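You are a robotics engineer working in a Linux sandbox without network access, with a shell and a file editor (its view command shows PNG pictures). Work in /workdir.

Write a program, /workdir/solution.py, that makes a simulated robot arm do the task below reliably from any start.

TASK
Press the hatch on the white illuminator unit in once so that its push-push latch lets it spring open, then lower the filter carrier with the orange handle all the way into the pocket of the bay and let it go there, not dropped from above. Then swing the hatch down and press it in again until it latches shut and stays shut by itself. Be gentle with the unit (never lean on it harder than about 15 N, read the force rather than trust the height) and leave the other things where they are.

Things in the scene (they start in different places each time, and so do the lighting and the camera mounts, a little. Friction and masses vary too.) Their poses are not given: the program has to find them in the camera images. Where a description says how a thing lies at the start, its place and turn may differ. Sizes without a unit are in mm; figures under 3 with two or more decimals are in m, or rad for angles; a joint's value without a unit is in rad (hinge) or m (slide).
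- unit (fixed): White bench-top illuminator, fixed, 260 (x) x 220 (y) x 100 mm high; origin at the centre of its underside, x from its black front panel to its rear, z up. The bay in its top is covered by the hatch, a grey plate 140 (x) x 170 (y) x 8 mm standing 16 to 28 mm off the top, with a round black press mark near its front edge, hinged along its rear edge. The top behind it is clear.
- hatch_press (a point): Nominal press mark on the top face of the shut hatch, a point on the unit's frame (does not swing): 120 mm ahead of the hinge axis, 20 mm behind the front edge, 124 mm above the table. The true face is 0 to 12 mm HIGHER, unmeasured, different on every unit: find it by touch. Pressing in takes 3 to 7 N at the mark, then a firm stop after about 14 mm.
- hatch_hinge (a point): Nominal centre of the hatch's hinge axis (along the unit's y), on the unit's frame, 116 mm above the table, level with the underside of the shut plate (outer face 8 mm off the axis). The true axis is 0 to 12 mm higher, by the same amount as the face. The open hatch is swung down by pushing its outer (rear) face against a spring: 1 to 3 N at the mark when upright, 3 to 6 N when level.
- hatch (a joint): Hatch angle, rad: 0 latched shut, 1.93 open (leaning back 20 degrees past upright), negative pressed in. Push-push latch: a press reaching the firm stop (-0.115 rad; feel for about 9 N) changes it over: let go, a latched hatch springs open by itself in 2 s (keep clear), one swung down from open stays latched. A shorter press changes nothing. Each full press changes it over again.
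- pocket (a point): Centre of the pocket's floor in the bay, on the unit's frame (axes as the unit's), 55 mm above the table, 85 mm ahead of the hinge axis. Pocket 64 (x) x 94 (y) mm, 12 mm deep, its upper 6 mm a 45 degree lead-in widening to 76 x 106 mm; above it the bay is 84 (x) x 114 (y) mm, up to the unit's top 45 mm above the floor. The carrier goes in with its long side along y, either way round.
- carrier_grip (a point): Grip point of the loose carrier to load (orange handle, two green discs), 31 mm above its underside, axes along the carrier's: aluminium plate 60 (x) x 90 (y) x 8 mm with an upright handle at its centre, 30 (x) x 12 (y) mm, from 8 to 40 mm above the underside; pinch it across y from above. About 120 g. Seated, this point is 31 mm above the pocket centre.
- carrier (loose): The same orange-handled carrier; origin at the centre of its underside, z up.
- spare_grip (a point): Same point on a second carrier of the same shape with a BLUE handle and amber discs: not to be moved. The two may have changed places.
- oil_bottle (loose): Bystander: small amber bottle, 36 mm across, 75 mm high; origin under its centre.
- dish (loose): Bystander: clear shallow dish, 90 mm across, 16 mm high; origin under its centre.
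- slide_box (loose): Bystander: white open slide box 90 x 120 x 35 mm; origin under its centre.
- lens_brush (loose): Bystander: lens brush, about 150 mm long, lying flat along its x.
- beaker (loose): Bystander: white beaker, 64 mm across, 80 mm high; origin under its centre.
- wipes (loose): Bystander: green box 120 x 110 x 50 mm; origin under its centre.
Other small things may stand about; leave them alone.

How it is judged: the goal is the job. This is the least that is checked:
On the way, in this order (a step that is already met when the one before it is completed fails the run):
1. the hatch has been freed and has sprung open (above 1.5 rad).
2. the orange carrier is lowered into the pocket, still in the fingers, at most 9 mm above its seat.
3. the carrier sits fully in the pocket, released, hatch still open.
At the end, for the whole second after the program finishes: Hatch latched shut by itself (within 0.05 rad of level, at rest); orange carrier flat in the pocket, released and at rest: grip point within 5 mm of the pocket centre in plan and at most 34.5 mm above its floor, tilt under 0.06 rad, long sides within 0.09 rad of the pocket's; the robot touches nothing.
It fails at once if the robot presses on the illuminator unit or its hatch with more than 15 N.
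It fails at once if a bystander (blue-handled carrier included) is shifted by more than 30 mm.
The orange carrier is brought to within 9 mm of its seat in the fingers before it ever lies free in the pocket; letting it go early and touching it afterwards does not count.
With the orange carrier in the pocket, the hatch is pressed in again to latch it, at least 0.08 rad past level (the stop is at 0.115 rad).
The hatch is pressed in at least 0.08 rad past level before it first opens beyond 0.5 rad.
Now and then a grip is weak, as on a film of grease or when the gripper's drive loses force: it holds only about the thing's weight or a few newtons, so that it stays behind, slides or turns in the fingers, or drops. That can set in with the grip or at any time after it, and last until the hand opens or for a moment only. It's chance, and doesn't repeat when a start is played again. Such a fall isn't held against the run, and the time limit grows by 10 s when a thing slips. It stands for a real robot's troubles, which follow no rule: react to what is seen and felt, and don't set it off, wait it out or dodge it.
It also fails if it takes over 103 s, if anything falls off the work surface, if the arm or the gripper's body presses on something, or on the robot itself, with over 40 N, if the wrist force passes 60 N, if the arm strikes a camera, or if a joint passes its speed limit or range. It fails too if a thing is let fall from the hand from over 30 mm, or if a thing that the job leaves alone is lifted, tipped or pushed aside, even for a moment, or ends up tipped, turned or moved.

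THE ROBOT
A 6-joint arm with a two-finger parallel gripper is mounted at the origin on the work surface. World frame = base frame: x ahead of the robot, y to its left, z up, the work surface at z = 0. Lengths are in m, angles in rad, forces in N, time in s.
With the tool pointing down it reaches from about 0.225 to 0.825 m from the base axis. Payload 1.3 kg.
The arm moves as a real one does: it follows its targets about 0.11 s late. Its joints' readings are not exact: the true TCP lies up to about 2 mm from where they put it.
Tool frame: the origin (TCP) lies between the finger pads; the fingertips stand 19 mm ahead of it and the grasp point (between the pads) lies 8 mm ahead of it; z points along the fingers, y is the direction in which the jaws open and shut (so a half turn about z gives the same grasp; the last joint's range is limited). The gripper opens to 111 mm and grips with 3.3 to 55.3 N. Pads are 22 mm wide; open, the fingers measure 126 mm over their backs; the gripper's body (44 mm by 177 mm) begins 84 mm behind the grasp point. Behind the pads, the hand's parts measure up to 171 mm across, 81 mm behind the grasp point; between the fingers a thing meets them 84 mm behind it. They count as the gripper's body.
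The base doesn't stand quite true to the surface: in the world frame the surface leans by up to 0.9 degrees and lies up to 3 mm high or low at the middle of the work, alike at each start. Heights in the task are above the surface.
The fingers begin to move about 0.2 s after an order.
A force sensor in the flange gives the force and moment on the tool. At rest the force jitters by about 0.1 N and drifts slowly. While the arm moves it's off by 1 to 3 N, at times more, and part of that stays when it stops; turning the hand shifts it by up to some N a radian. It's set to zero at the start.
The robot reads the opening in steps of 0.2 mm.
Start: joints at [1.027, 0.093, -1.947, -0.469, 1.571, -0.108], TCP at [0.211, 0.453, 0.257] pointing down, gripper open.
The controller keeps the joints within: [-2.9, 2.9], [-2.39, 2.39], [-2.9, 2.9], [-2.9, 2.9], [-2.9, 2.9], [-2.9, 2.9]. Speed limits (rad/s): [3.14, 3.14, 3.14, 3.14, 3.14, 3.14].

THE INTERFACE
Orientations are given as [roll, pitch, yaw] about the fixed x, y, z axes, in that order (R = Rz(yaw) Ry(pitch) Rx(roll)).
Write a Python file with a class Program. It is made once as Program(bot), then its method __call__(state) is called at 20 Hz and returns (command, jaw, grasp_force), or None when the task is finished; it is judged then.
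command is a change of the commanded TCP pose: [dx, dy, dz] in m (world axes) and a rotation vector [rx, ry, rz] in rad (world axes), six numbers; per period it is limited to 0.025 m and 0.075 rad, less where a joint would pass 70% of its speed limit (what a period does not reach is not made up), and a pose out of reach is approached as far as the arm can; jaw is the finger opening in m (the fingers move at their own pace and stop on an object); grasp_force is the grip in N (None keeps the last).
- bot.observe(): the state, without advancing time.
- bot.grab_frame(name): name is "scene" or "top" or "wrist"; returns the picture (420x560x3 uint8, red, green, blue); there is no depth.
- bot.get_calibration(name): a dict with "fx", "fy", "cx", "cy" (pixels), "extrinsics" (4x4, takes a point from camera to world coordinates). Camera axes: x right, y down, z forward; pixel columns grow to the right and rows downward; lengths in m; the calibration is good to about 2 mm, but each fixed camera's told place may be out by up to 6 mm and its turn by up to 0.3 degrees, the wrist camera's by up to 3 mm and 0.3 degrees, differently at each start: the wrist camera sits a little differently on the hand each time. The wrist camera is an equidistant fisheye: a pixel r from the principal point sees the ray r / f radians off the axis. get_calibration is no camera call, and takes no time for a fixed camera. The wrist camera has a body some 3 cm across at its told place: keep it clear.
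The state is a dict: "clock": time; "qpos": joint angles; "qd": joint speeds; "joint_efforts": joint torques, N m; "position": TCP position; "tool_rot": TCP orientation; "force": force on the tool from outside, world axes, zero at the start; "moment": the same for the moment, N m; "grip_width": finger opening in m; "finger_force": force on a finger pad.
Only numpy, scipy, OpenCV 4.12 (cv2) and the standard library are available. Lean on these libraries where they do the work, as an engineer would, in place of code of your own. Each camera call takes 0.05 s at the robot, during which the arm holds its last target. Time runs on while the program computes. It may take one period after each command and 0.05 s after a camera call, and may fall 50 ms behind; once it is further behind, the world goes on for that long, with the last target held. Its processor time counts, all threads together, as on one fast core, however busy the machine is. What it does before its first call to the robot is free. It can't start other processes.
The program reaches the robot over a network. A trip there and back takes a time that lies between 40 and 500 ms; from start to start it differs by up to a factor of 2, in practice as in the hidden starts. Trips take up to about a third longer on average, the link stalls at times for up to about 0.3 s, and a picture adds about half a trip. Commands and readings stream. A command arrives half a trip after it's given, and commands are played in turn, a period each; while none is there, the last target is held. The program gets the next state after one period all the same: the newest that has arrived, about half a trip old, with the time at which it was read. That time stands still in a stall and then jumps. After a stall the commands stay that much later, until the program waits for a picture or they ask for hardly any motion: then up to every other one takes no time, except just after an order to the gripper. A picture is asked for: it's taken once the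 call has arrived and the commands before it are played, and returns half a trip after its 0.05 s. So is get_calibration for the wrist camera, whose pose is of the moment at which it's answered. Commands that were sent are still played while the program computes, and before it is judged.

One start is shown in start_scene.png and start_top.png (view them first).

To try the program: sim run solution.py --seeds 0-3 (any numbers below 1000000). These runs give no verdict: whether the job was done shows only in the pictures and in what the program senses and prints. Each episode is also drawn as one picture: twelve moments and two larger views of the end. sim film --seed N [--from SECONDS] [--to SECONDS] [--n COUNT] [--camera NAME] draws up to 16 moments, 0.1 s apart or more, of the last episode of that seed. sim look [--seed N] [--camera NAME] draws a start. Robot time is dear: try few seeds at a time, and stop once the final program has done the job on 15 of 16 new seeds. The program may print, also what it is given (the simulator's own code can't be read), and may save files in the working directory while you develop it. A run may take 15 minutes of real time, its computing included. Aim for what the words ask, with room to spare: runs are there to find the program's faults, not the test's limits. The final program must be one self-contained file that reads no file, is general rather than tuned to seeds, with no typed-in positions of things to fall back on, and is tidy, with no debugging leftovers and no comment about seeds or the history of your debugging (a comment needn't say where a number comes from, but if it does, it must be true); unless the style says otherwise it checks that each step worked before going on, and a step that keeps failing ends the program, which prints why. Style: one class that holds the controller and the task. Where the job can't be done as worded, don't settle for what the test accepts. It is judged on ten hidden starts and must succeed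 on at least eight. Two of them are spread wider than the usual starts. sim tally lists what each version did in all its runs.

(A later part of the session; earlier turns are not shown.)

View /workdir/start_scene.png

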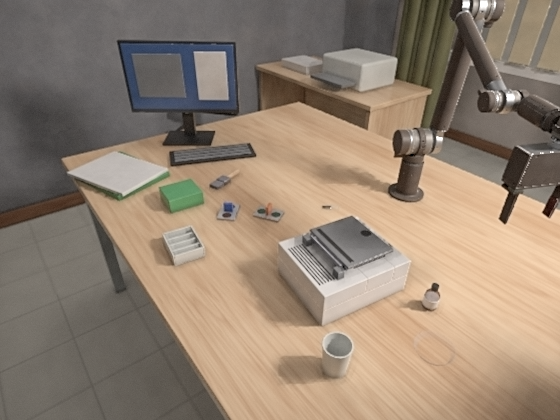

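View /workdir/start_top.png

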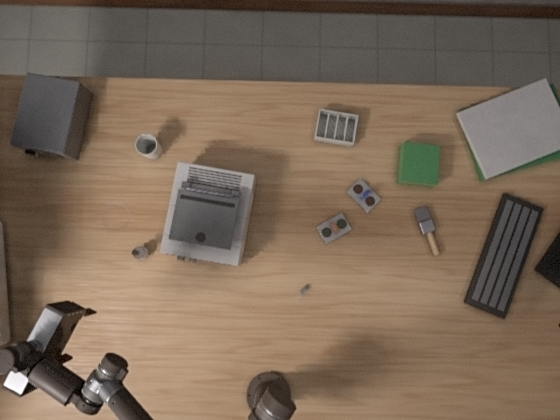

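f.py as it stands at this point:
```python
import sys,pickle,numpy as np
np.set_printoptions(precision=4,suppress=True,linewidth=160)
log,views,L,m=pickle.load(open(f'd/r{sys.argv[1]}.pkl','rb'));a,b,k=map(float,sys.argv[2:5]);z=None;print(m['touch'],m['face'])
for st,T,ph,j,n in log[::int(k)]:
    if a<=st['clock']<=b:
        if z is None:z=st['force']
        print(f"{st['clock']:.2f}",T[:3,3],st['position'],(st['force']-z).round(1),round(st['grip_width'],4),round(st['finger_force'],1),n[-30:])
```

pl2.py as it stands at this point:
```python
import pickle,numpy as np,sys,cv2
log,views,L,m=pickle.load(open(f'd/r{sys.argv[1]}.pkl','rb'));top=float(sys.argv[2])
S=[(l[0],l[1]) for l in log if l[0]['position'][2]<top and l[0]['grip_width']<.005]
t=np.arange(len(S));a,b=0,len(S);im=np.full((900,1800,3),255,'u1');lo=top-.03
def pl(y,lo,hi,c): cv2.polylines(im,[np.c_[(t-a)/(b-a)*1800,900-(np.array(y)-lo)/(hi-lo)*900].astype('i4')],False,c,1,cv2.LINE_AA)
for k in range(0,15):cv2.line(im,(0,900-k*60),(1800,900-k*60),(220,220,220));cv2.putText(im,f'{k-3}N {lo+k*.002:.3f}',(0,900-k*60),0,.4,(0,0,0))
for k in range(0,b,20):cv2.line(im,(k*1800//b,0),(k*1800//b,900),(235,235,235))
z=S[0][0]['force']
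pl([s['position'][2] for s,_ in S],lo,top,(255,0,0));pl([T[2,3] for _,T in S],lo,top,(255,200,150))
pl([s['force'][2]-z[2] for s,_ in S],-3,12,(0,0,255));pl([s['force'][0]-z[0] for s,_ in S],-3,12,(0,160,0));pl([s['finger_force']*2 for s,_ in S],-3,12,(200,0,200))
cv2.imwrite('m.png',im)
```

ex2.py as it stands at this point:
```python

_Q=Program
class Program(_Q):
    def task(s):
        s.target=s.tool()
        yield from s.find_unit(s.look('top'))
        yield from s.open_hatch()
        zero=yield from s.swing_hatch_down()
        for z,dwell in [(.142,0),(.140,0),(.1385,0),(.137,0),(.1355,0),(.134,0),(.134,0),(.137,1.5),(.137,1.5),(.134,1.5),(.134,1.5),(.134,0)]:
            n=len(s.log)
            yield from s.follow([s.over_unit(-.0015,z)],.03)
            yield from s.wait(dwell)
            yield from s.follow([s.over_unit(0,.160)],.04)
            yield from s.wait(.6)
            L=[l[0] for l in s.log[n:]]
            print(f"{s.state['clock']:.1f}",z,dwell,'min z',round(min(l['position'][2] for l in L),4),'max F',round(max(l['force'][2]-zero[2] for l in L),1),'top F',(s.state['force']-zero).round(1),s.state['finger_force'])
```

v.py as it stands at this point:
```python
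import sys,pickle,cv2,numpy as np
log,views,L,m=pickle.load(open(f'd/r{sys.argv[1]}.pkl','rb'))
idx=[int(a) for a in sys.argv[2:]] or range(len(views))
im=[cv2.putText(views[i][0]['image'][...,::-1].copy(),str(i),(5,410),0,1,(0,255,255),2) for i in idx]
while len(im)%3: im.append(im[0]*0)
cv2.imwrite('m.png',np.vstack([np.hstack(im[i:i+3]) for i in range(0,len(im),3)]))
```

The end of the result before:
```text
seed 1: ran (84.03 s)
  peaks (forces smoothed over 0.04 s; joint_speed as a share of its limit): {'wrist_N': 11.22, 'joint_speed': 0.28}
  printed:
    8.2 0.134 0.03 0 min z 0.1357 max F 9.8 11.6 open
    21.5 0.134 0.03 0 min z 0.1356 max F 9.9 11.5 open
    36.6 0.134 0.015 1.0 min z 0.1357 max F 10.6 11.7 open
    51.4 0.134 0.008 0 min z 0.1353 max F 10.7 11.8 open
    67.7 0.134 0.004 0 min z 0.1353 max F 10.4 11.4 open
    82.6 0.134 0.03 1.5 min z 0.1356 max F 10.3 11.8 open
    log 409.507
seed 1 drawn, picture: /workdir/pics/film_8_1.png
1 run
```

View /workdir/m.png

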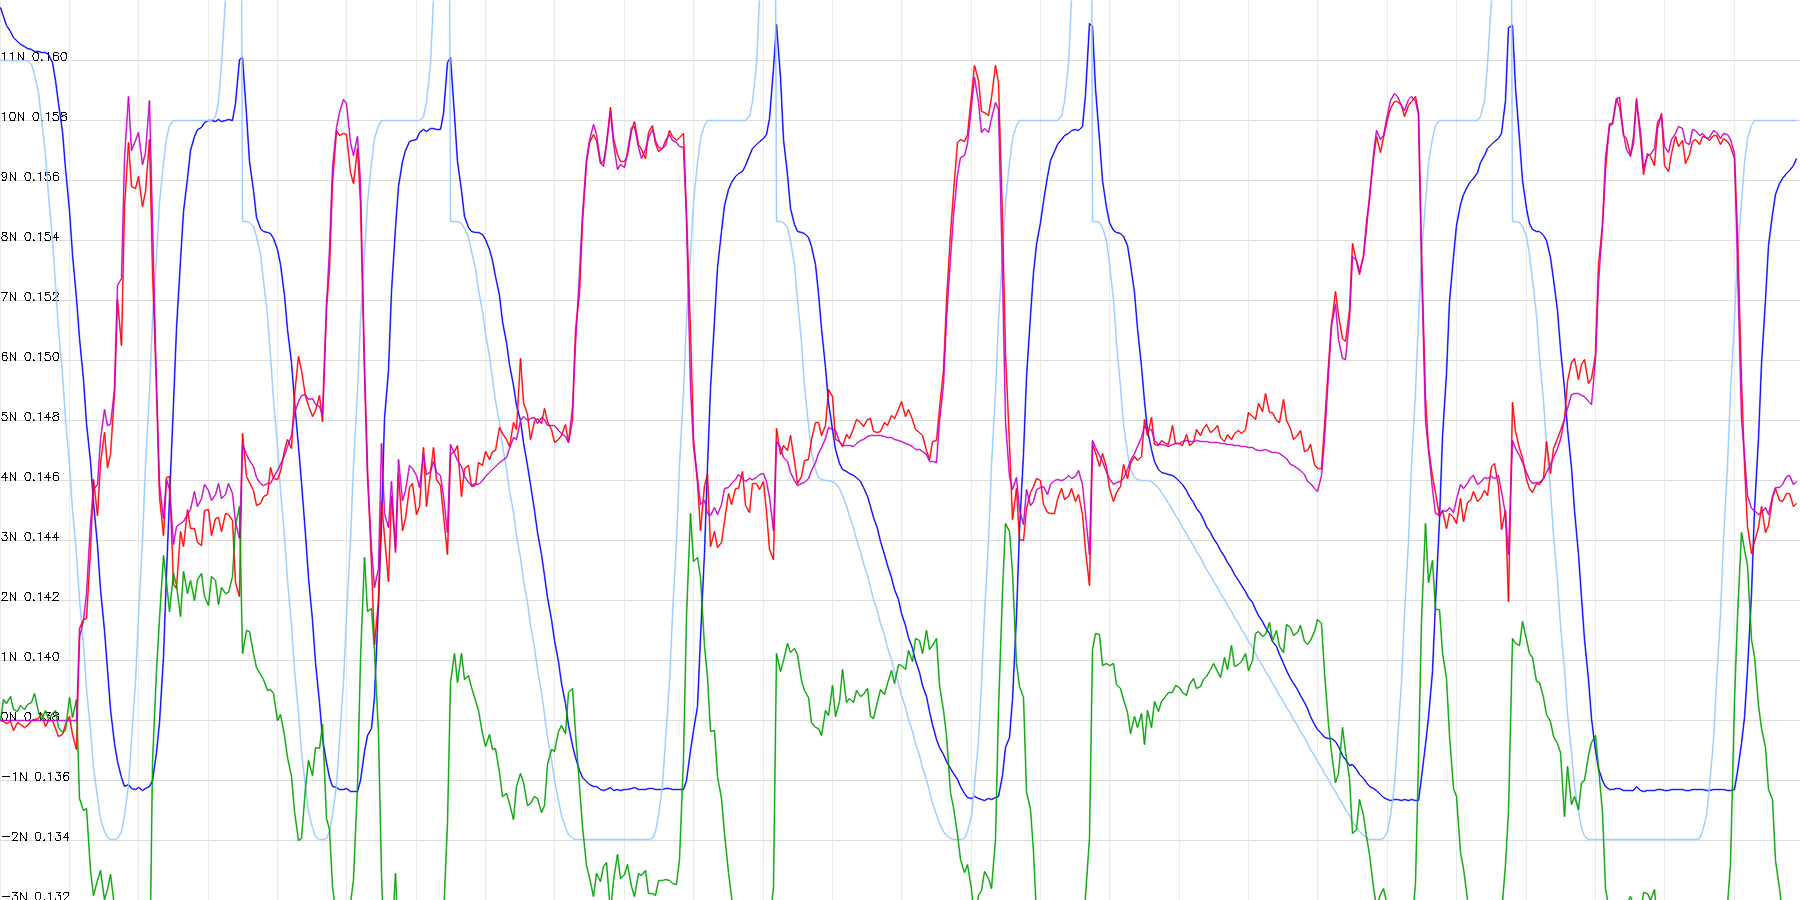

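```bash
cd /workdir; cat > ex4.py <<'E'

_Q=Program
FORCE_LIMIT=13.5
class Program(_Q):
    def report(s,tag,n,zero):
        L=[l[0] for l in s.log[n:]]
        print(f"{s.state['clock']:.1f}",tag,'min z',round(min(l['position'][2] for l in L)-s.touch_z,4),'max F',round(max(l['force'][2]-zero[2] for l in L),1),round(max(np.linalg.norm(l['force']-zero) for l in L),1),'LATCHED' if s.state['finger_force']<.5 else 'open')
        return s.state['finger_force']<.5
    def trial(s,zero,kind):
        n=len(s.log);up=.05
        if kind=='fast':
            yield from s.follow([s.deep,s.over_unit(0,s.touch_z+.008)],.06)
        else:
            force=dict(std=9,slowup=9,hard=12.5,light=6.0)[kind]
            yield from s.feel_down(zero,12,s.touch_z-.011,lambda p:.012,give=.001)
            if kind=='light':
                yield from s.wait(.4);force=s.state['force'][2]-zero[2]+1.0
            yield from s.feel_down(zero,force,s.touch_z-.026,lambda p:.004 if p<6.5 and kind!='light' else .002,give=.001)
            if kind=='std':s.deep=s.target.copy()
            if kind=='slowup':up=.005
            yield from s.follow([s.over_unit(0,s.touch_z+.008)],up)
        yield from s.wait(.6)
        return s.report(kind,n,zero)
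    def press_to_stop(s,zero,force):
        yield from s.trial(zero,'std')
    def task(s):
        s.target=s.tool()
        yield from s.find_unit(s.look('top'))
        l=True
        for kind in ['std','fast','light','slowup','hard']:
            if l: yield from s.press_shut_hatch(9)
            yield from s.follow([s.over_unit(-0.05, s.touch_z + 0.04),s.over_unit(-0.05, CLEAR_Z - 0.03),s.over_unit(0, CLEAR_Z)],0.2)
            yield from s.wait(.3)
            zero=yield from s.swing_hatch_down()
            l=yield from s.trial(zero,kind)
            if s.state['clock']>84:break
E
cat solution.py dbg.py ex4.py > dev.py; sim run dev.py --seeds 2-3
```

```text
seed 2: ran (100.9 s)
  peaks (forces smoothed over 0.04 s; joint_speed as a share of its limit): {'wrist_N': 12.43, 'joint_speed': 0.26}
  printed:
    10.4 std min z -0.0141 max F 9.2 9.5 open
    26.1 std min z -0.0142 max F 9.6 9.8 open
    38.7 fast min z -0.0131 max F 5.9 7.7 LATCHED
    45.1 std min z -0.0159 max F 9.8 9.9 open
    61.1 light min z -0.0149 max F 7.5 7.5 open
    81.6 slowup min z -0.0158 max F 9.9 10.1 open
    99.5 hard min z -0.0173 max F 12.8 12.9 open
    log 409.507
seed 3: ran (103.4 s)
  peaks (forces smoothed over 0.04 s; joint_speed as a share of its limit): {'wrist_N': 12.15, 'joint_speed': 0.27}
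  printed:
    10.8 std min z -0.0155 max F 9.6 9.6 open
    26.9 std min z -0.0156 max F 9.9 10.1 open
    39.7 fast min z -0.0144 max F 6.4 7.4 LATCHED
    45.9 std min z -0.0157 max F 9.3 9.4 open
    62.0 light min z -0.0146 max F 7.7 7.9 open
    83.4 slowup min z -0.016 max F 9.9 9.9 open
    102.0 hard min z -0.0171 max F 13.0 13.1 open
    log 409.507
seed 2 drawn, picture: /workdir/pics/film_10_2.png
seed 3 drawn, picture: /workdir/pics/film_10_3.png
2 run
```

```bash
cd /workdir; sed -i "s/s.id=f\"{q\['fx'\]:.3f}\"/s.id=f\"{q['extrinsics'][0,3]*1e5:.0f}\"/" dbg.py; python3 f.py 409.507 37.4 39.7 1 | cut -c1-85;  python3 f.py 409.507 57.5 61.5 1 | cut -c1-85; python3 pl2.py 409.507 .158
```

View /workdir/m.png

```text
0.15234047782733834 0.12732049583511498
37.41 [0.4481 0.0784 0.137 ] [0.4511 0.0749 0.1466] [0. 0. 0.] 0.0004 2.8 task/trial/
37.46 [0.4482 0.0781 0.1382] [0.451  0.075  0.1445] [ 0.9 -0.9 -0.2] 0.0004 2.8 task/
37.51 [0.4486 0.0776 0.1402] [0.4509 0.0752 0.1425] [ 1.8 -0.7 -0.1] 0.0004 2.7 task/
37.56 [0.4491 0.0768 0.1427] [0.4509 0.0751 0.1407] [ 1.8 -0.4 -0.1] 0.0004 2.5 task/
37.61 [0.4496 0.076  0.1455] [0.4504 0.075  0.1393] [ 2.1 -0.3 -0.3] 0.0004 2.4 task/
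37.66 [0.4501 0.0752 0.1483] [0.4493 0.075  0.1381] [ 1.2 -0.7 -0.9] 0.0004 2.3 task/
37.71 [0.4506 0.0744 0.151 ] [0.449  0.0751 0.1379] [ 0.8 -0.6 -1.2] 0.0004 2.0 task/
37.76 [0.4511 0.0737 0.1534] [0.4484 0.075  0.1376] [ 2.3 -0.5 -0.6] 0.0004 2.4 task/
37.81 [0.4514 0.0731 0.1555] [0.4468 0.0746 0.1375] [ 1.1 -0.5 -1.7] 0.0004 2.2 task/
37.86 [0.4517 0.0726 0.1569] [0.4461 0.0745 0.1388] [ 0.5 -0.9 -2. ] 0.0004 2.0 task/
37.91 [0.4519 0.0724 0.1579] [0.4462 0.0747 0.1415] [-1.4 -0.3 -1.6] 0.0004 1.8 task/
37.96 [0.452  0.0722 0.1584] [0.4462 0.0746 0.1441] [-1.6 -0.8 -2.3] 0.0004 1.4 task/
38.01 [0.452  0.0722 0.1585] [0.4463 0.0744 0.1465] [-1.7 -1.  -4. ] 0.0004 0.7 task/
38.06 [0.452  0.0722 0.1586] [0.4462 0.0743 0.1484] [-2.7 -0.5 -5.6] 0.0004 0.1 task/
38.11 [0.452  0.0722 0.1586] [0.4461 0.074  0.1499] [-3.2 -1.5 -6.7] 0.0004 0.0 task/
38.16 [0.452  0.0722 0.1586] [0.4471 0.0738 0.152 ] [-3.1 -0.7 -6.4] 0.0004 0.0 task/
38.21 [0.452  0.0722 0.1586] [0.4484 0.0736 0.154 ] [-3.2 -0.6 -6. ] 0.0004 0.0 task/
38.26 [0.452  0.0722 0.1586] [0.4493 0.0733 0.1553] [-3.3 -1.5 -5.9] 0.0004 0.0 task/
38.31 [0.452  0.0722 0.1586] [0.4498 0.073  0.1561] [-3.7 -1.1 -6.2] 0.0004 0.0 task/
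38.36 [0.452  0.0722 0.1586] [0.4502 0.0728 0.1566] [-3.1 -0.8 -5.9] 0.0004 0.0 task/
38.41 [0.452  0.0722 0.1586] [0.4506 0.0726 0.1571] [-3.5 -1.2 -6.2] 0.0004 0.0 task/
38.46 [0.452  0.0722 0.1586] [0.4508 0.0725 0.1574] [-3.2 -1.1 -6.3] 0.0004 0.0 task/
38.51 [0.452  0.0722 0.1586] [0.4511 0.0724 0.1576] [-3.3 -1.  -6.4] 0.0004 0.0 task/
38.56 [0.452  0.0722 0.1586] [0.4512 0.0722 0.1578] [-3.4 -0.6 -6.2] 0.0004 0.0 task/
38.61 [0.452  0.0722 0.1586] [0.4514 0.0722 0.158 ] [-3.3 -0.8 -6.2] 0.0004 0.0 task/
38.66 [0.452  0.0722 0.1586] [0.4515 0.0721 0.1581] [-3.3 -0.9 -6.4] 0.0004 0.0 task/
38.71 [0.452  0.0722 0.1586] [0.4515 0.0721 0.1581] [-3.4 -1.  -6.2] 0.0004 0.0 k/pre
38.76 [0.452  0.0722 0.1585] [0.4516 0.072  0.1582] [-3.4 -0.9 -6.3] 0.0004 0.0 k/pre
38.81 [0.452  0.0722 0.1583] [0.4516 0.0721 0.1583] [-3.1 -0.7 -6.2] 0.0004 0.0 k/pre
38.86 [0.452  0.0722 0.1581] [0.4517 0.072  0.1583] [-3.5 -0.7 -6.2] 0.0004 0.0 k/pre
38.91 [0.452  0.0722 0.1578] [0.4517 0.072  0.1583] [-3.3 -0.7 -6.2] 0.0004 0.0 k/pre
38.96 [0.452  0.0722 0.1576] [0.4517 0.072  0.1583] [-3.2 -0.8 -6.1] 0.0004 0.0 k/pre
39.01 [0.452  0.0722 0.1574] [0.4517 0.072  0.1583] [-3.2 -0.6 -6. ] 0.0004 0.0 k/pre
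39.06 [0.452  0.0722 0.1573] [0.4517 0.072  0.1583] [-3.5 -0.7 -6.1] 0.0004 0.0 k/pre
39.11 [0.452  0.0722 0.1573] [0.4519 0.072  0.1584] [-3.2 -0.9 -6.4] 0.0004 0.0 k/pre
39.16 [0.452  0.0722 0.1573] [0.4522 0.072  0.1587] [-3.3 -0.8 -6.2] 0.0004 0.0 ss_sh
39.21 [0.452  0.0722 0.1573] [0.4524 0.0721 0.1589] [-3.5 -0.9 -6.1] 0.0004 0.0 ss_sh
39.26 [0.452  0.0722 0.1573] [0.4525 0.0721 0.159 ] [-3.5 -0.8 -6.3] 0.0004 0.0 ss_sh
39.31 [0.452  0.0722 0.1573] [0.4527 0.0721 0.1591] [-3.5 -1.  -6.1] 0.0004 0.0 ss_sh
39.36 [0.452  0.0722 0.1573] [0.4528 0.0721 0.1591] [-3.5 -1.2 -6.3] 0.0004 0.0 ss_sh
39.41 [0.452  0.0722 0.1573] [0.4528 0.0721 0.1592] [-3.5 -1.2 -6.3] 0.0004 0.0 ss_sh
39.46 [0.452  0.0722 0.1573] [0.4529 0.0721 0.1592] [-3.4 -1.2 -6.4] 0.0004 0.0 ss_sh
39.51 [0.452  0.0722 0.1573] [0.4529 0.0721 0.1592] [-3.3 -1.3 -6.5] 0.0004 0.0 ss_sh
39.56 [0.452  0.0722 0.1573] [0.4529 0.0721 0.1592] [-3.5 -1.2 -6.4] 0.0004 0.0 ss_sh
39.61 [0.452  0.0722 0.1573] [0.4529 0.0721 0.1592] [-3.4 -1.2 -6.3] 0.0004 0.0 ss_sh
39.66 [0.452  0.0722 0.1573] [0.4529 0.0721 0.1592] [-3.4 -1.3 -6.5] 0.0004 0.0 ss_sh
0.15234047782733834 0.12732049583511498
57.51 [0.4516 0.0747 0.1412] [0.4511 0.0748 0.1416] [0. 0. 0.] 0.0004 2.6 task/trial/
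57.56 [0.4516 0.0747 0.1412] [0.4511 0.0748 0.1411] [ 0.3 -0.2 -0.5] 0.0004 2.5 task/
57.61 [0.4516 0.0747 0.1412] [0.4511 0.0748 0.1408] [ 0.3 -0.1 -1. ] 0.0004 2.4 task/
57.66 [0.4516 0.0747 0.1412] [0.4511 0.0748 0.1407] [ 0.3 -0.  -1.2] 0.0004 2.3 task/
57.71 [0.4516 0.0747 0.1412] [0.4511 0.0747 0.1406] [ 0.4  0.1 -1.2] 0.0004 2.2 task/
57.76 [0.4515 0.0749 0.1411] [0.4511 0.0747 0.1406] [ 0.4  0.1 -1. ] 0.0004 2.2 task/
57.81 [0.4514 0.0751 0.141 ] [0.4511 0.0747 0.1406] [ 0.4  0.1 -1.1] 0.0004 2.2 task/
57.86 [0.4512 0.0753 0.1409] [0.4511 0.0747 0.1406] [ 0.4  0.3 -1. ] 0.0004 2.2 task/
57.91 [0.4511 0.0755 0.1408] [0.4512 0.0747 0.1406] [ 0.2  0.2 -0.9] 0.0004 2.3 task/
57.96 [0.451  0.0758 0.1407] [0.4511 0.0747 0.1406] [ 0.3  0.2 -0.9] 0.0004 2.3 task/
58.01 [0.4508 0.076  0.1406] [0.4512 0.0747 0.1406] [-0.3  0.1 -1.1] 0.0004 2.3 task/
58.06 [0.4507 0.0762 0.1405] [0.4512 0.0747 0.1406] [ 0.2  0.3 -1. ] 0.0004 2.3 task/
58.11 [0.4505 0.0765 0.1404] [0.4511 0.0747 0.1406] [ 0.2  0.2 -1.1] 0.0004 2.3 task/
58.16 [0.4504 0.0767 0.1403] [0.4511 0.0747 0.1406] [ 0.6  0.2 -1. ] 0.0004 2.3 task/
58.21 [0.4503 0.0769 0.1402] [0.4511 0.0747 0.1406] [ 0.6  0.3 -1.2] 0.0004 2.3 task/
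58.26 [0.4502 0.0771 0.1401] [0.4511 0.0748 0.1406] [ 0.8 -0.  -1.2] 0.0004 2.2 task/
58.31 [0.4501 0.0773 0.14  ] [0.4511 0.0748 0.1406] [ 1.  -0.2 -1.2] 0.0004 2.2 task/
58.36 [0.45   0.0775 0.1399] [0.4511 0.0749 0.1406] [ 1.3 -0.5 -1.1] 0.0004 2.2 task/
58.41 [0.4499 0.0777 0.1398] [0.4511 0.0751 0.1407] [ 1.8 -1.  -1.1] 0.0004 2.2 task/
58.46 [0.4499 0.0778 0.1397] [0.451  0.0751 0.1407] [ 2.  -1.5 -1.3] 0.0004 2.2 task/
58.51 [0.4498 0.0779 0.1396] [0.451  0.0753 0.1407] [ 2.2 -1.8 -1.3] 0.0004 2.1 task/
58.56 [0.4498 0.0781 0.1395] [0.451  0.0753 0.1408] [ 2.4 -1.9 -1.2] 0.0004 2.1 task/
58.61 [0.4498 0.0782 0.1394] [0.451  0.0754 0.1408] [ 2.9 -2.2 -1. ] 0.0004 2.1 task/
58.66 [0.4498 0.0783 0.1393] [0.451  0.0755 0.1407] [ 2.7 -2.2 -0.7] 0.0004 2.3 task/
58.71 [0.4498 0.0784 0.1392] [0.451  0.0756 0.1405] [ 3.2 -2.7 -0.6] 0.0004 2.3 task/
58.76 [0.4498 0.0784 0.1391] [0.451  0.0757 0.1404] [ 3.5 -3.  -0.8] 0.0004 2.3 task/
58.81 [0.4498 0.0785 0.139 ] [0.451  0.0758 0.1403] [ 3.6 -3.4 -0.8] 0.0004 2.2 task/
58.86 [0.4499 0.0785 0.1389] [0.451  0.0759 0.1402] [ 4.2 -3.7 -1.3] 0.0004 2.1 task/
58.91 [0.45   0.0785 0.1388] [0.451  0.0759 0.1401] [ 4.6 -4.1 -1.2] 0.0004 2.1 task/
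58.96 [0.45   0.0785 0.1387] [0.451 0.076 0.14 ] [ 4.8 -4.2 -1.2] 0.0004 2.1 task/tri
59.01 [0.4502 0.0785 0.1386] [0.451  0.076  0.1399] [ 5.4 -4.2 -1.5] 0.0004 2.0 task/
59.06 [0.4503 0.0785 0.1385] [0.451  0.0759 0.1398] [ 5.7 -4.1 -1.4] 0.0004 2.0 task/
59.11 [0.4504 0.0785 0.1384] [0.4509 0.076  0.1396] [ 5.8 -4.2 -1.5] 0.0004 2.0 task/
59.16 [0.4506 0.0785 0.1383] [0.4509 0.076  0.1395] [ 5.8 -4.1 -1.6] 0.0004 2.0 task/
59.21 [0.4507 0.0786 0.1382] [0.4509 0.0761 0.1393] [ 5.7 -4.1 -1.4] 0.0004 2.0 task/
59.26 [0.4508 0.0786 0.1381] [0.4509 0.0761 0.1392] [ 5.8 -4.2 -0.9] 0.0004 2.0 task/
59.31 [0.451  0.0786 0.138 ] [0.4509 0.076  0.1389] [ 5.6 -4.  -0.9] 0.0004 1.9 task/
59.36 [0.4511 0.0786 0.1379] [0.451  0.0759 0.1386] [ 5.7 -4.3 -1.3] 0.0004 1.9 task/
59.41 [0.4512 0.0786 0.1378] [0.451  0.0759 0.1384] [ 5.5 -4.6 -1.3] 0.0004 2.0 task/
59.46 [0.4513 0.0785 0.1377] [0.4511 0.0759 0.1382] [ 5.4 -4.8 -0.7] 0.0004 2.2 task/
59.51 [0.4514 0.0785 0.1376] [0.4511 0.076  0.1382] [ 4.8 -4.5 -0.3] 0.0004 2.5 task/
59.56 [0.4515 0.0785 0.1376] [0.4511 0.076  0.1382] [ 4.1 -4.7  0.9] 0.0004 3.1 task/
59.61 [0.4515 0.0785 0.1376] [0.4512 0.0761 0.1382] [ 4.1 -4.7  1.6] 0.0004 3.4 task/
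59.66 [0.4515 0.0784 0.1378] [0.4512 0.0762 0.1381] [ 4.  -5.   1.7] 0.0004 3.4 task/
59.71 [0.4515 0.0783 0.1383] [0.4512 0.0762 0.1378] [ 4.3 -4.9  0.5] 0.0004 2.9 task/
59.76 [0.4515 0.078  0.1393] [0.4512 0.0762 0.1376] [ 4.7 -4.9  0.7] 0.0004 2.9 task/
59.81 [0.4516 0.0776 0.1408] [0.4512 0.0762 0.1375] [ 4.8 -4.8  0.4] 0.0004 2.9 task/
59.86 [0.4516 0.0771 0.1426] [0.4512 0.0762 0.1375] [ 4.4 -4.9  1.4] 0.0004 3.3 task/
59.91 [0.4517 0.0765 0.1448] [0.4513 0.0763 0.1377] [ 3.5 -4.8  2.2] 0.0004 3.7 task/
59.96 [0.4517 0.0758 0.1472] [0.4512 0.0762 0.1374] [ 4.8 -4.6  0.7] 0.0004 3.2 task/
60.01 [0.4518 0.0752 0.1496] [0.4512 0.0762 0.1375] [ 5.  -4.8  0.4] 0.0004 2.8 task/
60.06 [0.4518 0.0745 0.152 ] [0.4511 0.076  0.1374] [ 6.9 -4.5  0.6] 0.0004 3.1 task/
60.11 [0.4519 0.0739 0.1543] [0.4508 0.0759 0.138 ] [ 7.3 -4.8 -0.4] 0.0004 2.1 task/
60.16 [0.4519 0.0733 0.1563] [0.4496 0.0761 0.1386] [ 6.7 -4.3 -1.5] 0.0004 2.3 task/
60.21 [0.452  0.0728 0.1579] [0.4496 0.076  0.1409] [ 6.3 -4.5 -0.2] 0.0004 2.3 task/
60.26 [0.452  0.0725 0.1591] [0.4495 0.0757 0.1433] [ 6.2 -5.1 -2.7] 0.0004 1.7 task/
60.31 [0.452  0.0723 0.1598] [0.4492 0.0756 0.1457] [ 5.9 -4.3 -3.4] 0.0004 1.5 task/
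60.36 [0.452  0.0722 0.1602] [0.4493 0.0755 0.1485] [ 4.9 -4.6 -1.7] 0.0004 1.9 task/
60.41 [0.452  0.0722 0.1603] [0.4494 0.0751 0.1512] [ 5.2 -4.2 -2.1] 0.0004 1.7 task/
60.46 [0.452  0.0722 0.1603] [0.4496 0.0751 0.1534] [ 5.1 -4.  -2.5] 0.0004 1.6 task/
60.51 [0.452  0.0722 0.1603] [0.4498 0.0752 0.1555] [ 3.9 -3.8 -1.9] 0.0004 1.8 task/
60.56 [0.452  0.0722 0.1603] [0.4499 0.0748 0.1568] [ 3.7 -4.2 -2.3] 0.0004 1.7 task/
60.61 [0.452  0.0722 0.1603] [0.45   0.0746 0.1577] [ 3.5 -3.9 -2. ] 0.0004 1.9 task/
60.66 [0.452  0.0722 0.1603] [0.4501 0.0747 0.1584] [ 2.5 -4.  -2. ] 0.0004 1.9 task/
60.71 [0.452  0.0722 0.1603] [0.4502 0.0751 0.1588] [ 2.6 -4.3 -2. ] 0.0004 1.9 task/
60.76 [0.452  0.0722 0.1603] [0.4502 0.0751 0.1591] [ 2.5 -4.8 -1.8] 0.0004 1.9 task/
60.81 [0.452  0.0722 0.1603] [0.4503 0.0752 0.1593] [ 2.4 -4.6 -2.1] 0.0004 2.0 task/
60.86 [0.452  0.0722 0.1603] [0.4503 0.0752 0.1593] [ 1.7 -4.6 -2. ] 0.0004 2.0 task/
60.91 [0.452  0.0722 0.1603] [0.4504 0.0751 0.1593] [ 1.6 -4.4 -1.8] 0.0004 1.9 task/
60.96 [0.452  0.0722 0.1603] [0.4504 0.075  0.1593] [ 0.7 -3.9 -1.7] 0.0004 2.0 task/
61.01 [0.452  0.0722 0.1603] [0.4504 0.0749 0.1592] [ 0.4 -3.5 -1.8] 0.0004 2.1 task/
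61.06 [0.452  0.0722 0.1603] [0.4504 0.0748 0.1592] [-0.1 -3.6 -1.7] 0.0004 2.0 task/
61.11 [0.4519 0.0722 0.1604] [0.4504 0.0747 0.1592] [-0.1 -3.3 -1.9] 0.0004 2.1 task/
61.16 [0.4511 0.0723 0.1609] [0.4504 0.0746 0.1592] [-0.7 -3.2 -1.5] 0.0004 2.1 task/
61.21 [0.4493 0.0727 0.1621] [0.4504 0.0746 0.1592] [-0.8 -3.1 -1.4] 0.0004 2.1 task/
61.26 [0.446  0.0734 0.1643] [0.4504 0.0745 0.1591] [-1.1 -2.7 -1.5] 0.0004 2.1 task/
61.31 [0.4411 0.0745 0.1675] [0.4504 0.0745 0.1592] [-0.9 -2.6 -1.8] 0.0004 2.1 task/
61.36 [0.4347 0.0758 0.1717] [0.4505 0.0744 0.1593] [-0.9 -2.6 -2. ] 0.0004 2.0 task/
61.41 [0.4274 0.0774 0.1767] [0.4506 0.0742 0.16  ] [-0.4 -2.8 -2.3] 0.0004 1.8 task/
61.46 [0.4201 0.079  0.1825] [0.4508 0.074  0.1619] [ 0.3 -2.9 -3.3] 0.0004 1.6 task/
```

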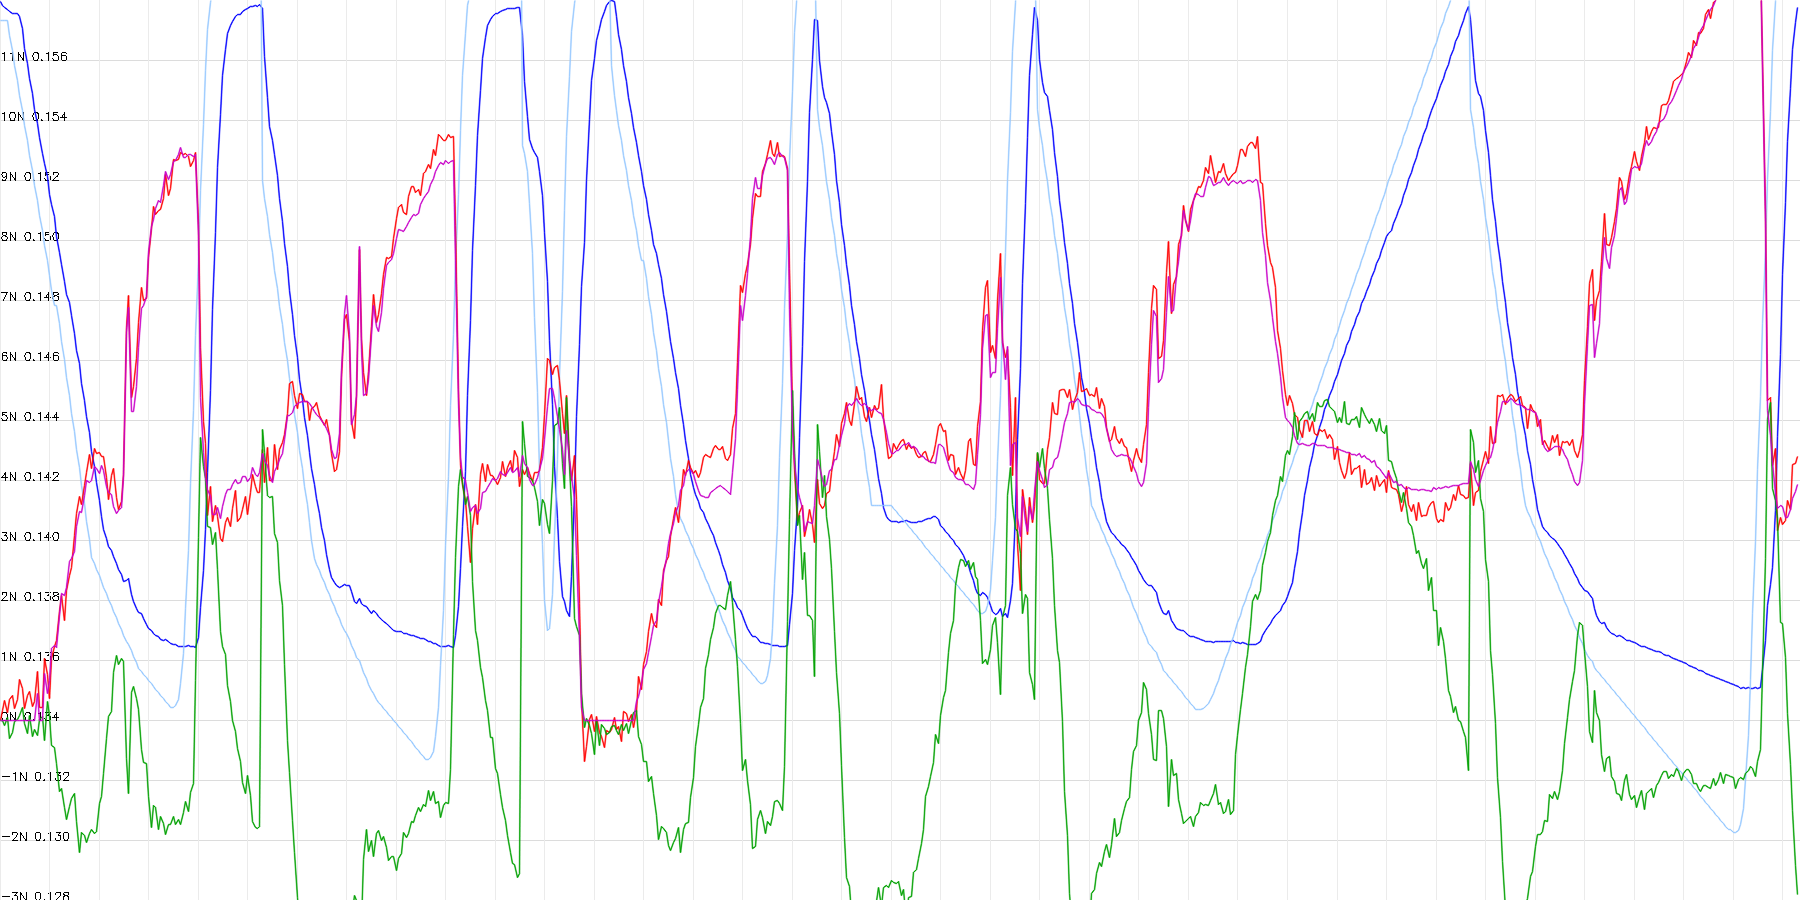

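```bash
cd /workdir; cat > ex5.py <<'E'

_Q=Program
class Program(_Q):
    def depth(s):
        v=s.look();H=at_height(s.unit,s.face_z)@pose(HINGE_X,0,-PLATE)
        a=(s.state['position'][2]-s.touch_z)/.12
        h,sh=_fe(v,HATCH_EDGES-[HINGE_X,0,-PLATE,0,0,0],H@pose(pitch=a),[0,1,2,4,5],reaches=(5,3,3))
        return (s.face_z-(h@pose(-HINGE_X,0,PLATE))[2,3])*1e3
    def hold(s,zero,t):
        for _ in range(int(t*20)):
            c=np.zeros(6);c[:2]=.001*PERIOD*(s.state['force']-zero)[:2];yield s.command(displaced(s.target,c))
    def task(s):
        s.target=s.tool()
        yield from s.find_unit(s.look('top'))
        yield from s.open_hatch()
        zero=yield from s.swing_hatch_down()
        yield from s.hold(zero,1)
        print('level',s.depth(),s.state['position'][2]-s.touch_z)
        for d in np.arange(.009,.0165,.0005):
            n=len(s.log)
            yield from s.feel_down(zero,9,s.touch_z-d+.003,lambda p:.015,give=.001)
            yield from s.feel_down(zero,9,s.touch_z-d+.0001,lambda p:.004,give=.001)
            yield from s.hold(zero,.7)
            D=s.depth();st=s.state;m=len(s.log)
            yield from s.follow([at_height(s.target,s.touch_z-.002)],.03)
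            yield from s.hold(zero,.5)
            print(f"{s.state['clock']:.1f} cmd {d*1e3:.1f} pos {(s.touch_z-st['position'][2])*1e3:.1f} seen {D:.2f}",(st['force']-zero).round(1),round(st['finger_force']*2,2),'top',round(s.state['finger_force']*2,1),' '.join(f"{l[0]['finger_force']*2:.1f}" for l in s.log[m-18:m+14]))
            if s.state['clock']>95:break
E
cat solution.py dbg.py ex5.py > dev.py; sim run dev.py --seeds 1
```

```text
seed 1: ran (82.53 s)
  peaks (forces smoothed over 0.04 s; joint_speed as a share of its limit): {'wrist_N': 10.15, 'joint_speed': 0.27}
  printed:
    level 0.9808504792711004 0.0012389415506205148
    26.4 cmd 9.0 pos 11.4 seen 13.81 [-3.8 -1.9  4.7] 4.79 top 5.2 4.8 4.7 4.7 4.6 4.5 4.5 4.5 4.5 4.5 4.4 4.3 4.2 4.1 4.1 4.1 4.0 4.1 4.1 4.1 6.0 6.6 6.3 4.6 3.4 3.9 7.3 7.0 4.9 3.6 4.2 5.9 5.7
    29.8 cmd 9.5 pos 11.0 seen 13.00 [2.  0.1 5.7] 5.31 top 5.0 5.0 4.8 4.9 5.1 5.0 4.9 4.9 4.8 4.9 5.1 5.0 5.0 5.0 5.0 5.0 5.0 5.0 5.0 5.0 5.3 5.3 5.4 5.4 5.3 5.3 5.2 5.3 5.3 5.3 4.9 4.5 4.6
    33.1 cmd 10.0 pos 11.7 seen 14.09 [3.1 0.5 5.9] 5.23 top 5.0 5.0 4.9 5.0 5.1 5.0 4.9 5.1 5.1 5.1 5.0 5.1 5.1 5.0 5.0 5.1 5.1 5.1 5.1 5.2 5.2 5.2 5.2 5.2 5.2 5.2 5.2 5.1 5.0 5.0 4.6 4.2 4.2
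    36.4 cmd 10.5 pos 10.9 seen 13.02 [ 4.7 -0.8  6. ] 5.11 top 4.9 5.3 5.4 5.3 5.1 5.1 5.2 5.2 5.2 5.1 5.1 5.1 5.2 5.1 5.1 5.1 5.2 5.1 5.1 5.2 5.1 5.2 5.1 5.1 5.2 5.1 5.1 5.1 5.0 5.0 4.7 4.3 4.1
    39.9 cmd 11.0 pos 10.8 seen 12.74 [4.9 2.2 5.9] 5.16 top 4.9 5.6 5.6 5.4 5.5 5.4 5.3 5.4 5.3 5.2 5.2 5.2 5.2 5.1 5.1 5.1 5.2 5.2 5.1 5.2 5.1 5.1 5.1 5.1 5.1 5.2 5.1 5.1 5.2 5.2 5.1 4.9 4.5
    43.5 cmd 11.5 pos 12.1 seen 14.15 [4.3 0.2 6.1] 5.29 top 5.1 5.2 5.2 5.4 5.1 5.2 5.2 5.1 5.2 5.3 5.2 5.2 5.3 5.3 5.2 5.3 5.3 5.3 5.3 5.3 5.3 5.3 5.3 5.3 5.3 5.3 5.2 5.2 5.1 5.1 5.1 4.8 4.4
    47.0 cmd 12.0 pos 11.8 seen 13.99 [4.5 0.  6.2] 5.41 top 5.0 5.5 5.4 5.3 5.3 5.2 5.3 5.2 5.3 5.3 5.3 5.3 5.2 5.3 5.3 5.3 5.3 5.4 5.4 5.4 5.4 5.4 5.4 5.4 5.4 5.4 5.4 5.3 5.2 5.1 5.1 4.8 4.4
    50.6 cmd 12.5 pos 9.1 seen 11.27 [2.3 1.3 6.2] 5.39 top 4.6 5.5 5.5 5.4 5.5 5.4 5.4 5.4 5.4 5.5 5.4 5.4 5.4 5.4 5.4 5.4 5.4 5.4 5.4 5.4 5.4 5.4 5.4 5.4 5.4 5.4 5.4 5.4 5.3 5.3 4.9 4.6 4.4
    54.3 cmd 13.0 pos 10.3 seen 12.44 [-0.3  0.2  6. ] 5.54 top 4.5 5.7 5.7 5.8 5.7 5.6 5.9 5.7 5.7 5.6 5.6 5.6 5.6 5.6 5.6 5.6 5.6 5.6 5.6 5.5 5.5 5.5 5.5 5.5 5.5 5.5 5.5 5.5 5.5 5.4 4.7 4.5 4.3
    57.9 cmd 13.5 pos 11.9 seen 13.79 [ 3.  -0.7  5.9] 5.29 top 4.8 5.9 5.8 5.8 5.8 5.8 5.6 5.7 5.7 5.6 5.5 5.5 5.4 5.4 5.3 5.3 5.3 5.3 5.3 5.3 5.3 5.3 5.3 5.3 5.3 5.3 5.3 5.3 5.2 5.2 5.2 5.1 4.6
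    61.7 cmd 14.0 pos 14.3 seen 15.82 [0.3 0.1 9.3] 8.92 top 4.9 5.2 5.2 5.1 5.1 5.3 5.3 5.2 5.3 5.4 5.3 5.3 5.3 5.3 5.6 5.9 6.4 6.7 7.1 7.5 8.9 8.9 8.9 8.9 8.9 8.9 8.9 8.8 8.8 8.7 8.0 6.3 4.7
    65.5 cmd 14.5 pos 12.0 seen 14.10 [3.7 0.5 6. ] 5.36 top 4.6 5.5 5.4 5.4 5.4 5.4 5.3 5.4 5.4 5.4 5.4 5.4 5.4 5.4 5.4 5.4 5.4 5.4 5.4 5.4 5.4 5.4 5.3 5.4 5.4 5.4 5.4 5.3 5.3 5.2 5.0 4.6 4.4
    69.3 cmd 15.0 pos 11.5 seen 13.98 [-0.3  0.8  6.2] 5.49 top 4.4 5.8 5.7 5.6 5.7 5.7 5.6 5.6 5.6 5.6 5.5 5.5 5.5 5.5 5.5 5.5 5.5 5.5 5.5 5.5 5.5 5.5 5.5 5.5 5.5 5.5 5.5 5.5 5.5 5.4 4.8 4.5 4.3
    73.2 cmd 15.5 pos 14.0 seen 15.45 [ 0.9 -1.1  7.5] 7.21 top 4.7 5.6 5.6 5.5 5.5 5.4 5.4 5.4 5.5 5.8 5.9 6.1 6.3 6.4 6.5 6.7 6.7 6.8 6.9 7.0 7.2 7.2 7.2 7.2 7.2 7.2 7.2 7.2 7.2 7.1 6.6 5.1 4.6
    77.2 cmd 16.0 pos 14.8 seen 15.99 [ 1.   1.4 10. ] 9.01 top 4.7 5.2 5.1 5.1 5.1 5.2 5.2 5.3 5.3 5.3 5.5 5.8 6.2 6.4 6.7 6.9 7.2 7.4 7.7 7.9 9.0 9.0 9.0 9.0 9.0 9.0 9.0 9.0 8.9 8.9 8.1 6.1 4.7
    81.1 cmd 16.5 pos 14.7 seen 15.88 [1.5 0.5 9.7] 8.83 top 4.6 5.3 5.2 5.2 5.1 5.2 5.3 5.2 5.3 5.4 5.3 5.5 5.9 6.2 6.4 6.7 7.0 7.2 7.4 7.7 8.9 8.8 8.8 8.9 8.8 8.8 8.9 8.8 8.8 8.7 7.9 6.0 4.7
    log 37551
seed 1 drawn, picture: /workdir/pics/film_11_1.png
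1 run
```

```bash
cd /workdir; python3 - <<'E'
s=open('ex5.py').read()
a=s.index("        yield from s.hold(zero,1)")
s=s[:a]+'''        yield from s.wait(.8)
        D=s.depth();z0=s.state['position'][2]+D*1e-3;print('level',D,z0,s.touch_z)
        for d in np.arange(.0065,.0155,.0006):
            yield from s.follow([at_height(s.target,z0-d+.002)],.015)
            yield from s.follow([at_height(s.target,z0-d)],.005)
            yield from s.wait(.7)
            D=s.depth();st=s.state;m=len(s.log)
            yield from s.follow([at_height(s.target,z0-.001)],.03)
            yield from s.wait(.4)
            print(f"{s.state['clock']:.1f} cmd {d*1e3:.1f} pos {(z0-st['position'][2])*1e3:.1f} max {max(z0-l[0]['position'][2] for l in s.log[m-18:])*1e3:.1f} seen {D:.2f}",(st['force']-zero).round(1),round(st['finger_force']*2,2),'top',round(s.state['finger_force']*2,1),' '.join(f"{l[0]['finger_force']*2:.1f}" for l in s.log[m-12:m+16]))
            if s.state['clock']>95:break
'''
open('ex5.py','w').write(s)
E
cat solution.py dbg.py ex5.py > dev.py; sim run dev.py --seeds 1; cat > pl3.py <<'E'
import pickle,numpy as np,sys,cv2
log,views,L,m=pickle.load(open(f'd/r{sys.argv[1]}.pkl','rb'));top=float(sys.argv[2])
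im=np.full((900,1600,3),255,'u1')
P=lambda s:(int((top-s['position'][2])/.022*1600),int(900-s['finger_force']*2*100))
for k in range(9):cv2.line(im,(0,900-k*100),(1600,900-k*100),(220,220,220));cv2.putText(im,f'{k}N',(0,900-k*100),0,.5,(0,0,0))
for k in range(22):x=int(k/22*1600);cv2.line(im,(x,0),(x,900),(220,220,220));cv2.putText(im,f'{top-k*.001:.3f}',(x,15),0,.45,(0,0,0))
for a,b in zip(log,log[1:]):
    if a[0]['grip_width']<.005 and b[0]['position'][2]<top:
        c=cv2.applyColorMap(np.uint8([[a[0]['clock']/log[-1][0]['clock']*255]]),cv2.COLORMAP_TURBO)[0,0].tolist()
        cv2.line(im,P(a[0]),P(b[0]),c,2 if b[0]['position'][2]<a[0]['position'][2] else 1,cv2.LINE_AA)
cv2.imwrite('m.png',im)
E
python3 pl3.py 37551 .156
```

View /workdir/m.png

```text
seed 1: ran (89.56 s)
  peaks (forces smoothed over 0.04 s; joint_speed as a share of its limit): {'wrist_N': 9.36, 'joint_speed': 0.27}
  printed:
    level -0.4349683159999007 0.15218394923603298 0.15038623684206023
    26.4 cmd 6.5 pos 6.6 max 6.7 seen 6.64 [-4.   3.1  5.2] 4.84 top 3.8 4.9 4.9 4.8 4.8 4.9 4.8 4.8 4.8 4.8 4.8 4.8 4.8 4.8 4.8 4.8 4.8 4.8 4.8 4.8 4.8 4.8 4.9 4.7 4.6 3.7 3.6 3.9 4.0
    30.2 cmd 7.1 pos 6.7 max 7.4 seen 6.53 [-0.2  1.4  4.9] 4.63 top 4.1 4.7 4.7 4.7 4.7 4.7 4.7 4.7 4.7 4.7 4.7 4.7 4.7 4.7 4.6 4.6 4.6 4.6 4.6 4.6 4.5 4.5 4.4 4.6 4.5 3.7 3.5 3.6 4.1
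    33.9 cmd 7.7 pos 6.9 max 8.8 seen 6.92 [2.4 0.3 4.9] 4.47 top 4.4 4.8 4.8 4.7 4.7 4.7 4.7 4.7 4.7 4.7 4.6 4.6 4.6 4.6 4.5 4.5 4.5 4.3 4.4 4.4 4.4 4.5 4.6 4.6 4.3 3.7 3.4 3.6 4.0
    37.7 cmd 8.3 pos 8.2 max 9.9 seen 8.12 [4.5 0.1 4.8] 4.27 top 4.5 4.4 4.4 4.4 4.4 4.4 4.4 4.4 4.4 4.4 4.4 4.4 4.3 4.3 4.2 4.3 4.3 4.2 4.3 4.4 4.4 4.4 4.5 4.6 4.2 3.5 3.2 3.3 4.0
    41.6 cmd 8.9 pos 8.9 max 10.6 seen 8.92 [4.2 1.  4.8] 4.24 top 4.2 4.5 4.4 4.4 4.3 4.3 4.3 4.3 4.4 4.4 4.4 4.3 4.2 4.3 4.3 4.3 4.3 4.2 4.3 4.3 4.4 4.4 4.5 4.6 4.2 3.5 3.0 3.1 4.1
    45.5 cmd 9.5 pos 9.5 max 10.9 seen 9.47 [4.4 0.  4.7] 4.17 top 4.2 4.4 4.3 4.3 4.3 4.3 4.0 4.1 4.3 4.1 4.1 4.3 4.1 4.1 4.1 4.2 4.2 4.1 4.2 4.2 4.2 4.4 4.5 4.6 4.1 3.4 2.9 3.0 4.1
    49.5 cmd 10.1 pos 10.1 max 11.4 seen 10.26 [4.3 0.4 5. ] 4.14 top 4.2 4.3 4.3 4.2 4.2 4.2 4.2 4.3 4.2 4.2 4.2 4.2 4.2 4.2 4.2 4.2 4.1 4.2 4.2 4.1 4.1 4.4 4.6 4.6 4.1 3.3 2.8 2.6 3.7
    53.6 cmd 10.7 pos 10.8 max 11.8 seen 11.06 [3.8 0.8 4.8] 4.12 top 4.3 4.2 4.2 4.2 4.1 4.1 4.2 4.1 4.1 4.2 4.1 4.1 4.2 4.1 4.1 4.1 4.1 4.1 4.1 4.1 4.1 4.1 4.4 4.7 4.1 3.2 2.5 2.3 3.7
    57.7 cmd 11.3 pos 11.5 max 12.4 seen 11.80 [3.9 0.5 4.5] 4.02 top 4.1 4.2 4.1 4.1 4.1 4.1 4.0 4.1 4.1 4.0 4.1 4.1 4.0 4.1 4.1 4.0 4.0 4.1 4.0 4.0 4.1 4.1 4.2 4.6 4.0 3.1 2.4 2.1 3.2
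    61.8 cmd 11.9 pos 12.2 max 12.8 seen 12.47 [3.3 0.6 4.4] 3.95 top 4.7 4.2 4.1 4.0 3.9 3.9 3.9 3.9 4.0 4.0 3.9 4.0 4.0 3.9 3.9 4.0 3.9 3.9 4.0 4.0 3.9 3.9 4.1 4.4 3.7 2.9 2.3 1.9 3.0
    66.0 cmd 12.5 pos 8.5 max 8.6 seen 9.27 [-5.7 -1.1  5.2] 5.09 top 3.6 5.1 5.1 5.1 5.1 5.1 5.1 5.1 5.1 5.1 5.1 5.1 5.1 5.1 5.1 5.1 5.1 5.1 5.1 5.1 5.1 5.1 5.1 5.0 4.4 3.5 3.2 3.6 3.5
    70.4 cmd 13.1 pos 13.7 max 13.8 seen 13.90 [ 1.7 -0.3  5.1] 4.57 top 4.0 3.7 3.5 3.4 3.4 4.1 5.1 6.1 6.0 4.7 3.4 3.2 5.7 7.1 5.6 5.8 5.2 4.9 5.1 5.6 5.5 5.1 5.1 5.1 4.5 4.0 3.8 4.0 3.9
    74.7 cmd 13.7 pos 13.8 max 13.8 seen 13.87 [-4.9 -0.7  6.2] 5.82 top 4.1 5.8 5.8 5.8 5.8 5.8 5.8 5.8 5.8 5.8 5.8 5.8 5.8 5.8 5.8 5.8 5.8 5.8 5.8 5.8 5.8 5.8 5.8 5.7 4.9 4.3 4.1 4.2 4.2
    79.1 cmd 14.3 pos 13.4 max 13.5 seen 13.49 [-0.7 -0.3  5.8] 5.57 top 3.9 5.7 5.7 5.6 5.7 5.6 5.6 5.6 5.6 5.6 5.6 5.6 5.6 5.6 5.6 5.6 5.6 5.6 5.6 5.6 5.6 5.6 5.5 5.4 5.2 4.5 4.2 4.0 3.9
    83.6 cmd 14.9 pos 15.0 max 15.0 seen 15.13 [-3.9 -0.5  6. ] 5.95 top 4.1 5.9 5.9 6.0 6.0 5.9 6.0 6.0 5.9 6.0 6.0 5.9 6.0 6.0 5.9 5.9 6.0 5.9 5.9 6.0 5.9 5.9 6.0 5.9 5.4 4.6 4.1 4.0 4.2
    88.1 cmd 15.5 pos 14.1 max 14.1 seen 14.26 [-5.3 -0.7  5.8] 5.88 top 4.0 5.9 5.9 5.8 5.8 5.9 5.8 5.8 5.9 5.9 5.9 5.9 5.9 5.9 5.9 5.9 5.9 5.9 5.9 5.9 5.9 5.9 5.9 5.8 5.1 4.5 4.1 4.2 4.2
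    log 37551
seed 1 drawn, picture: /workdir/pics/film_12_1.png
1 run
```

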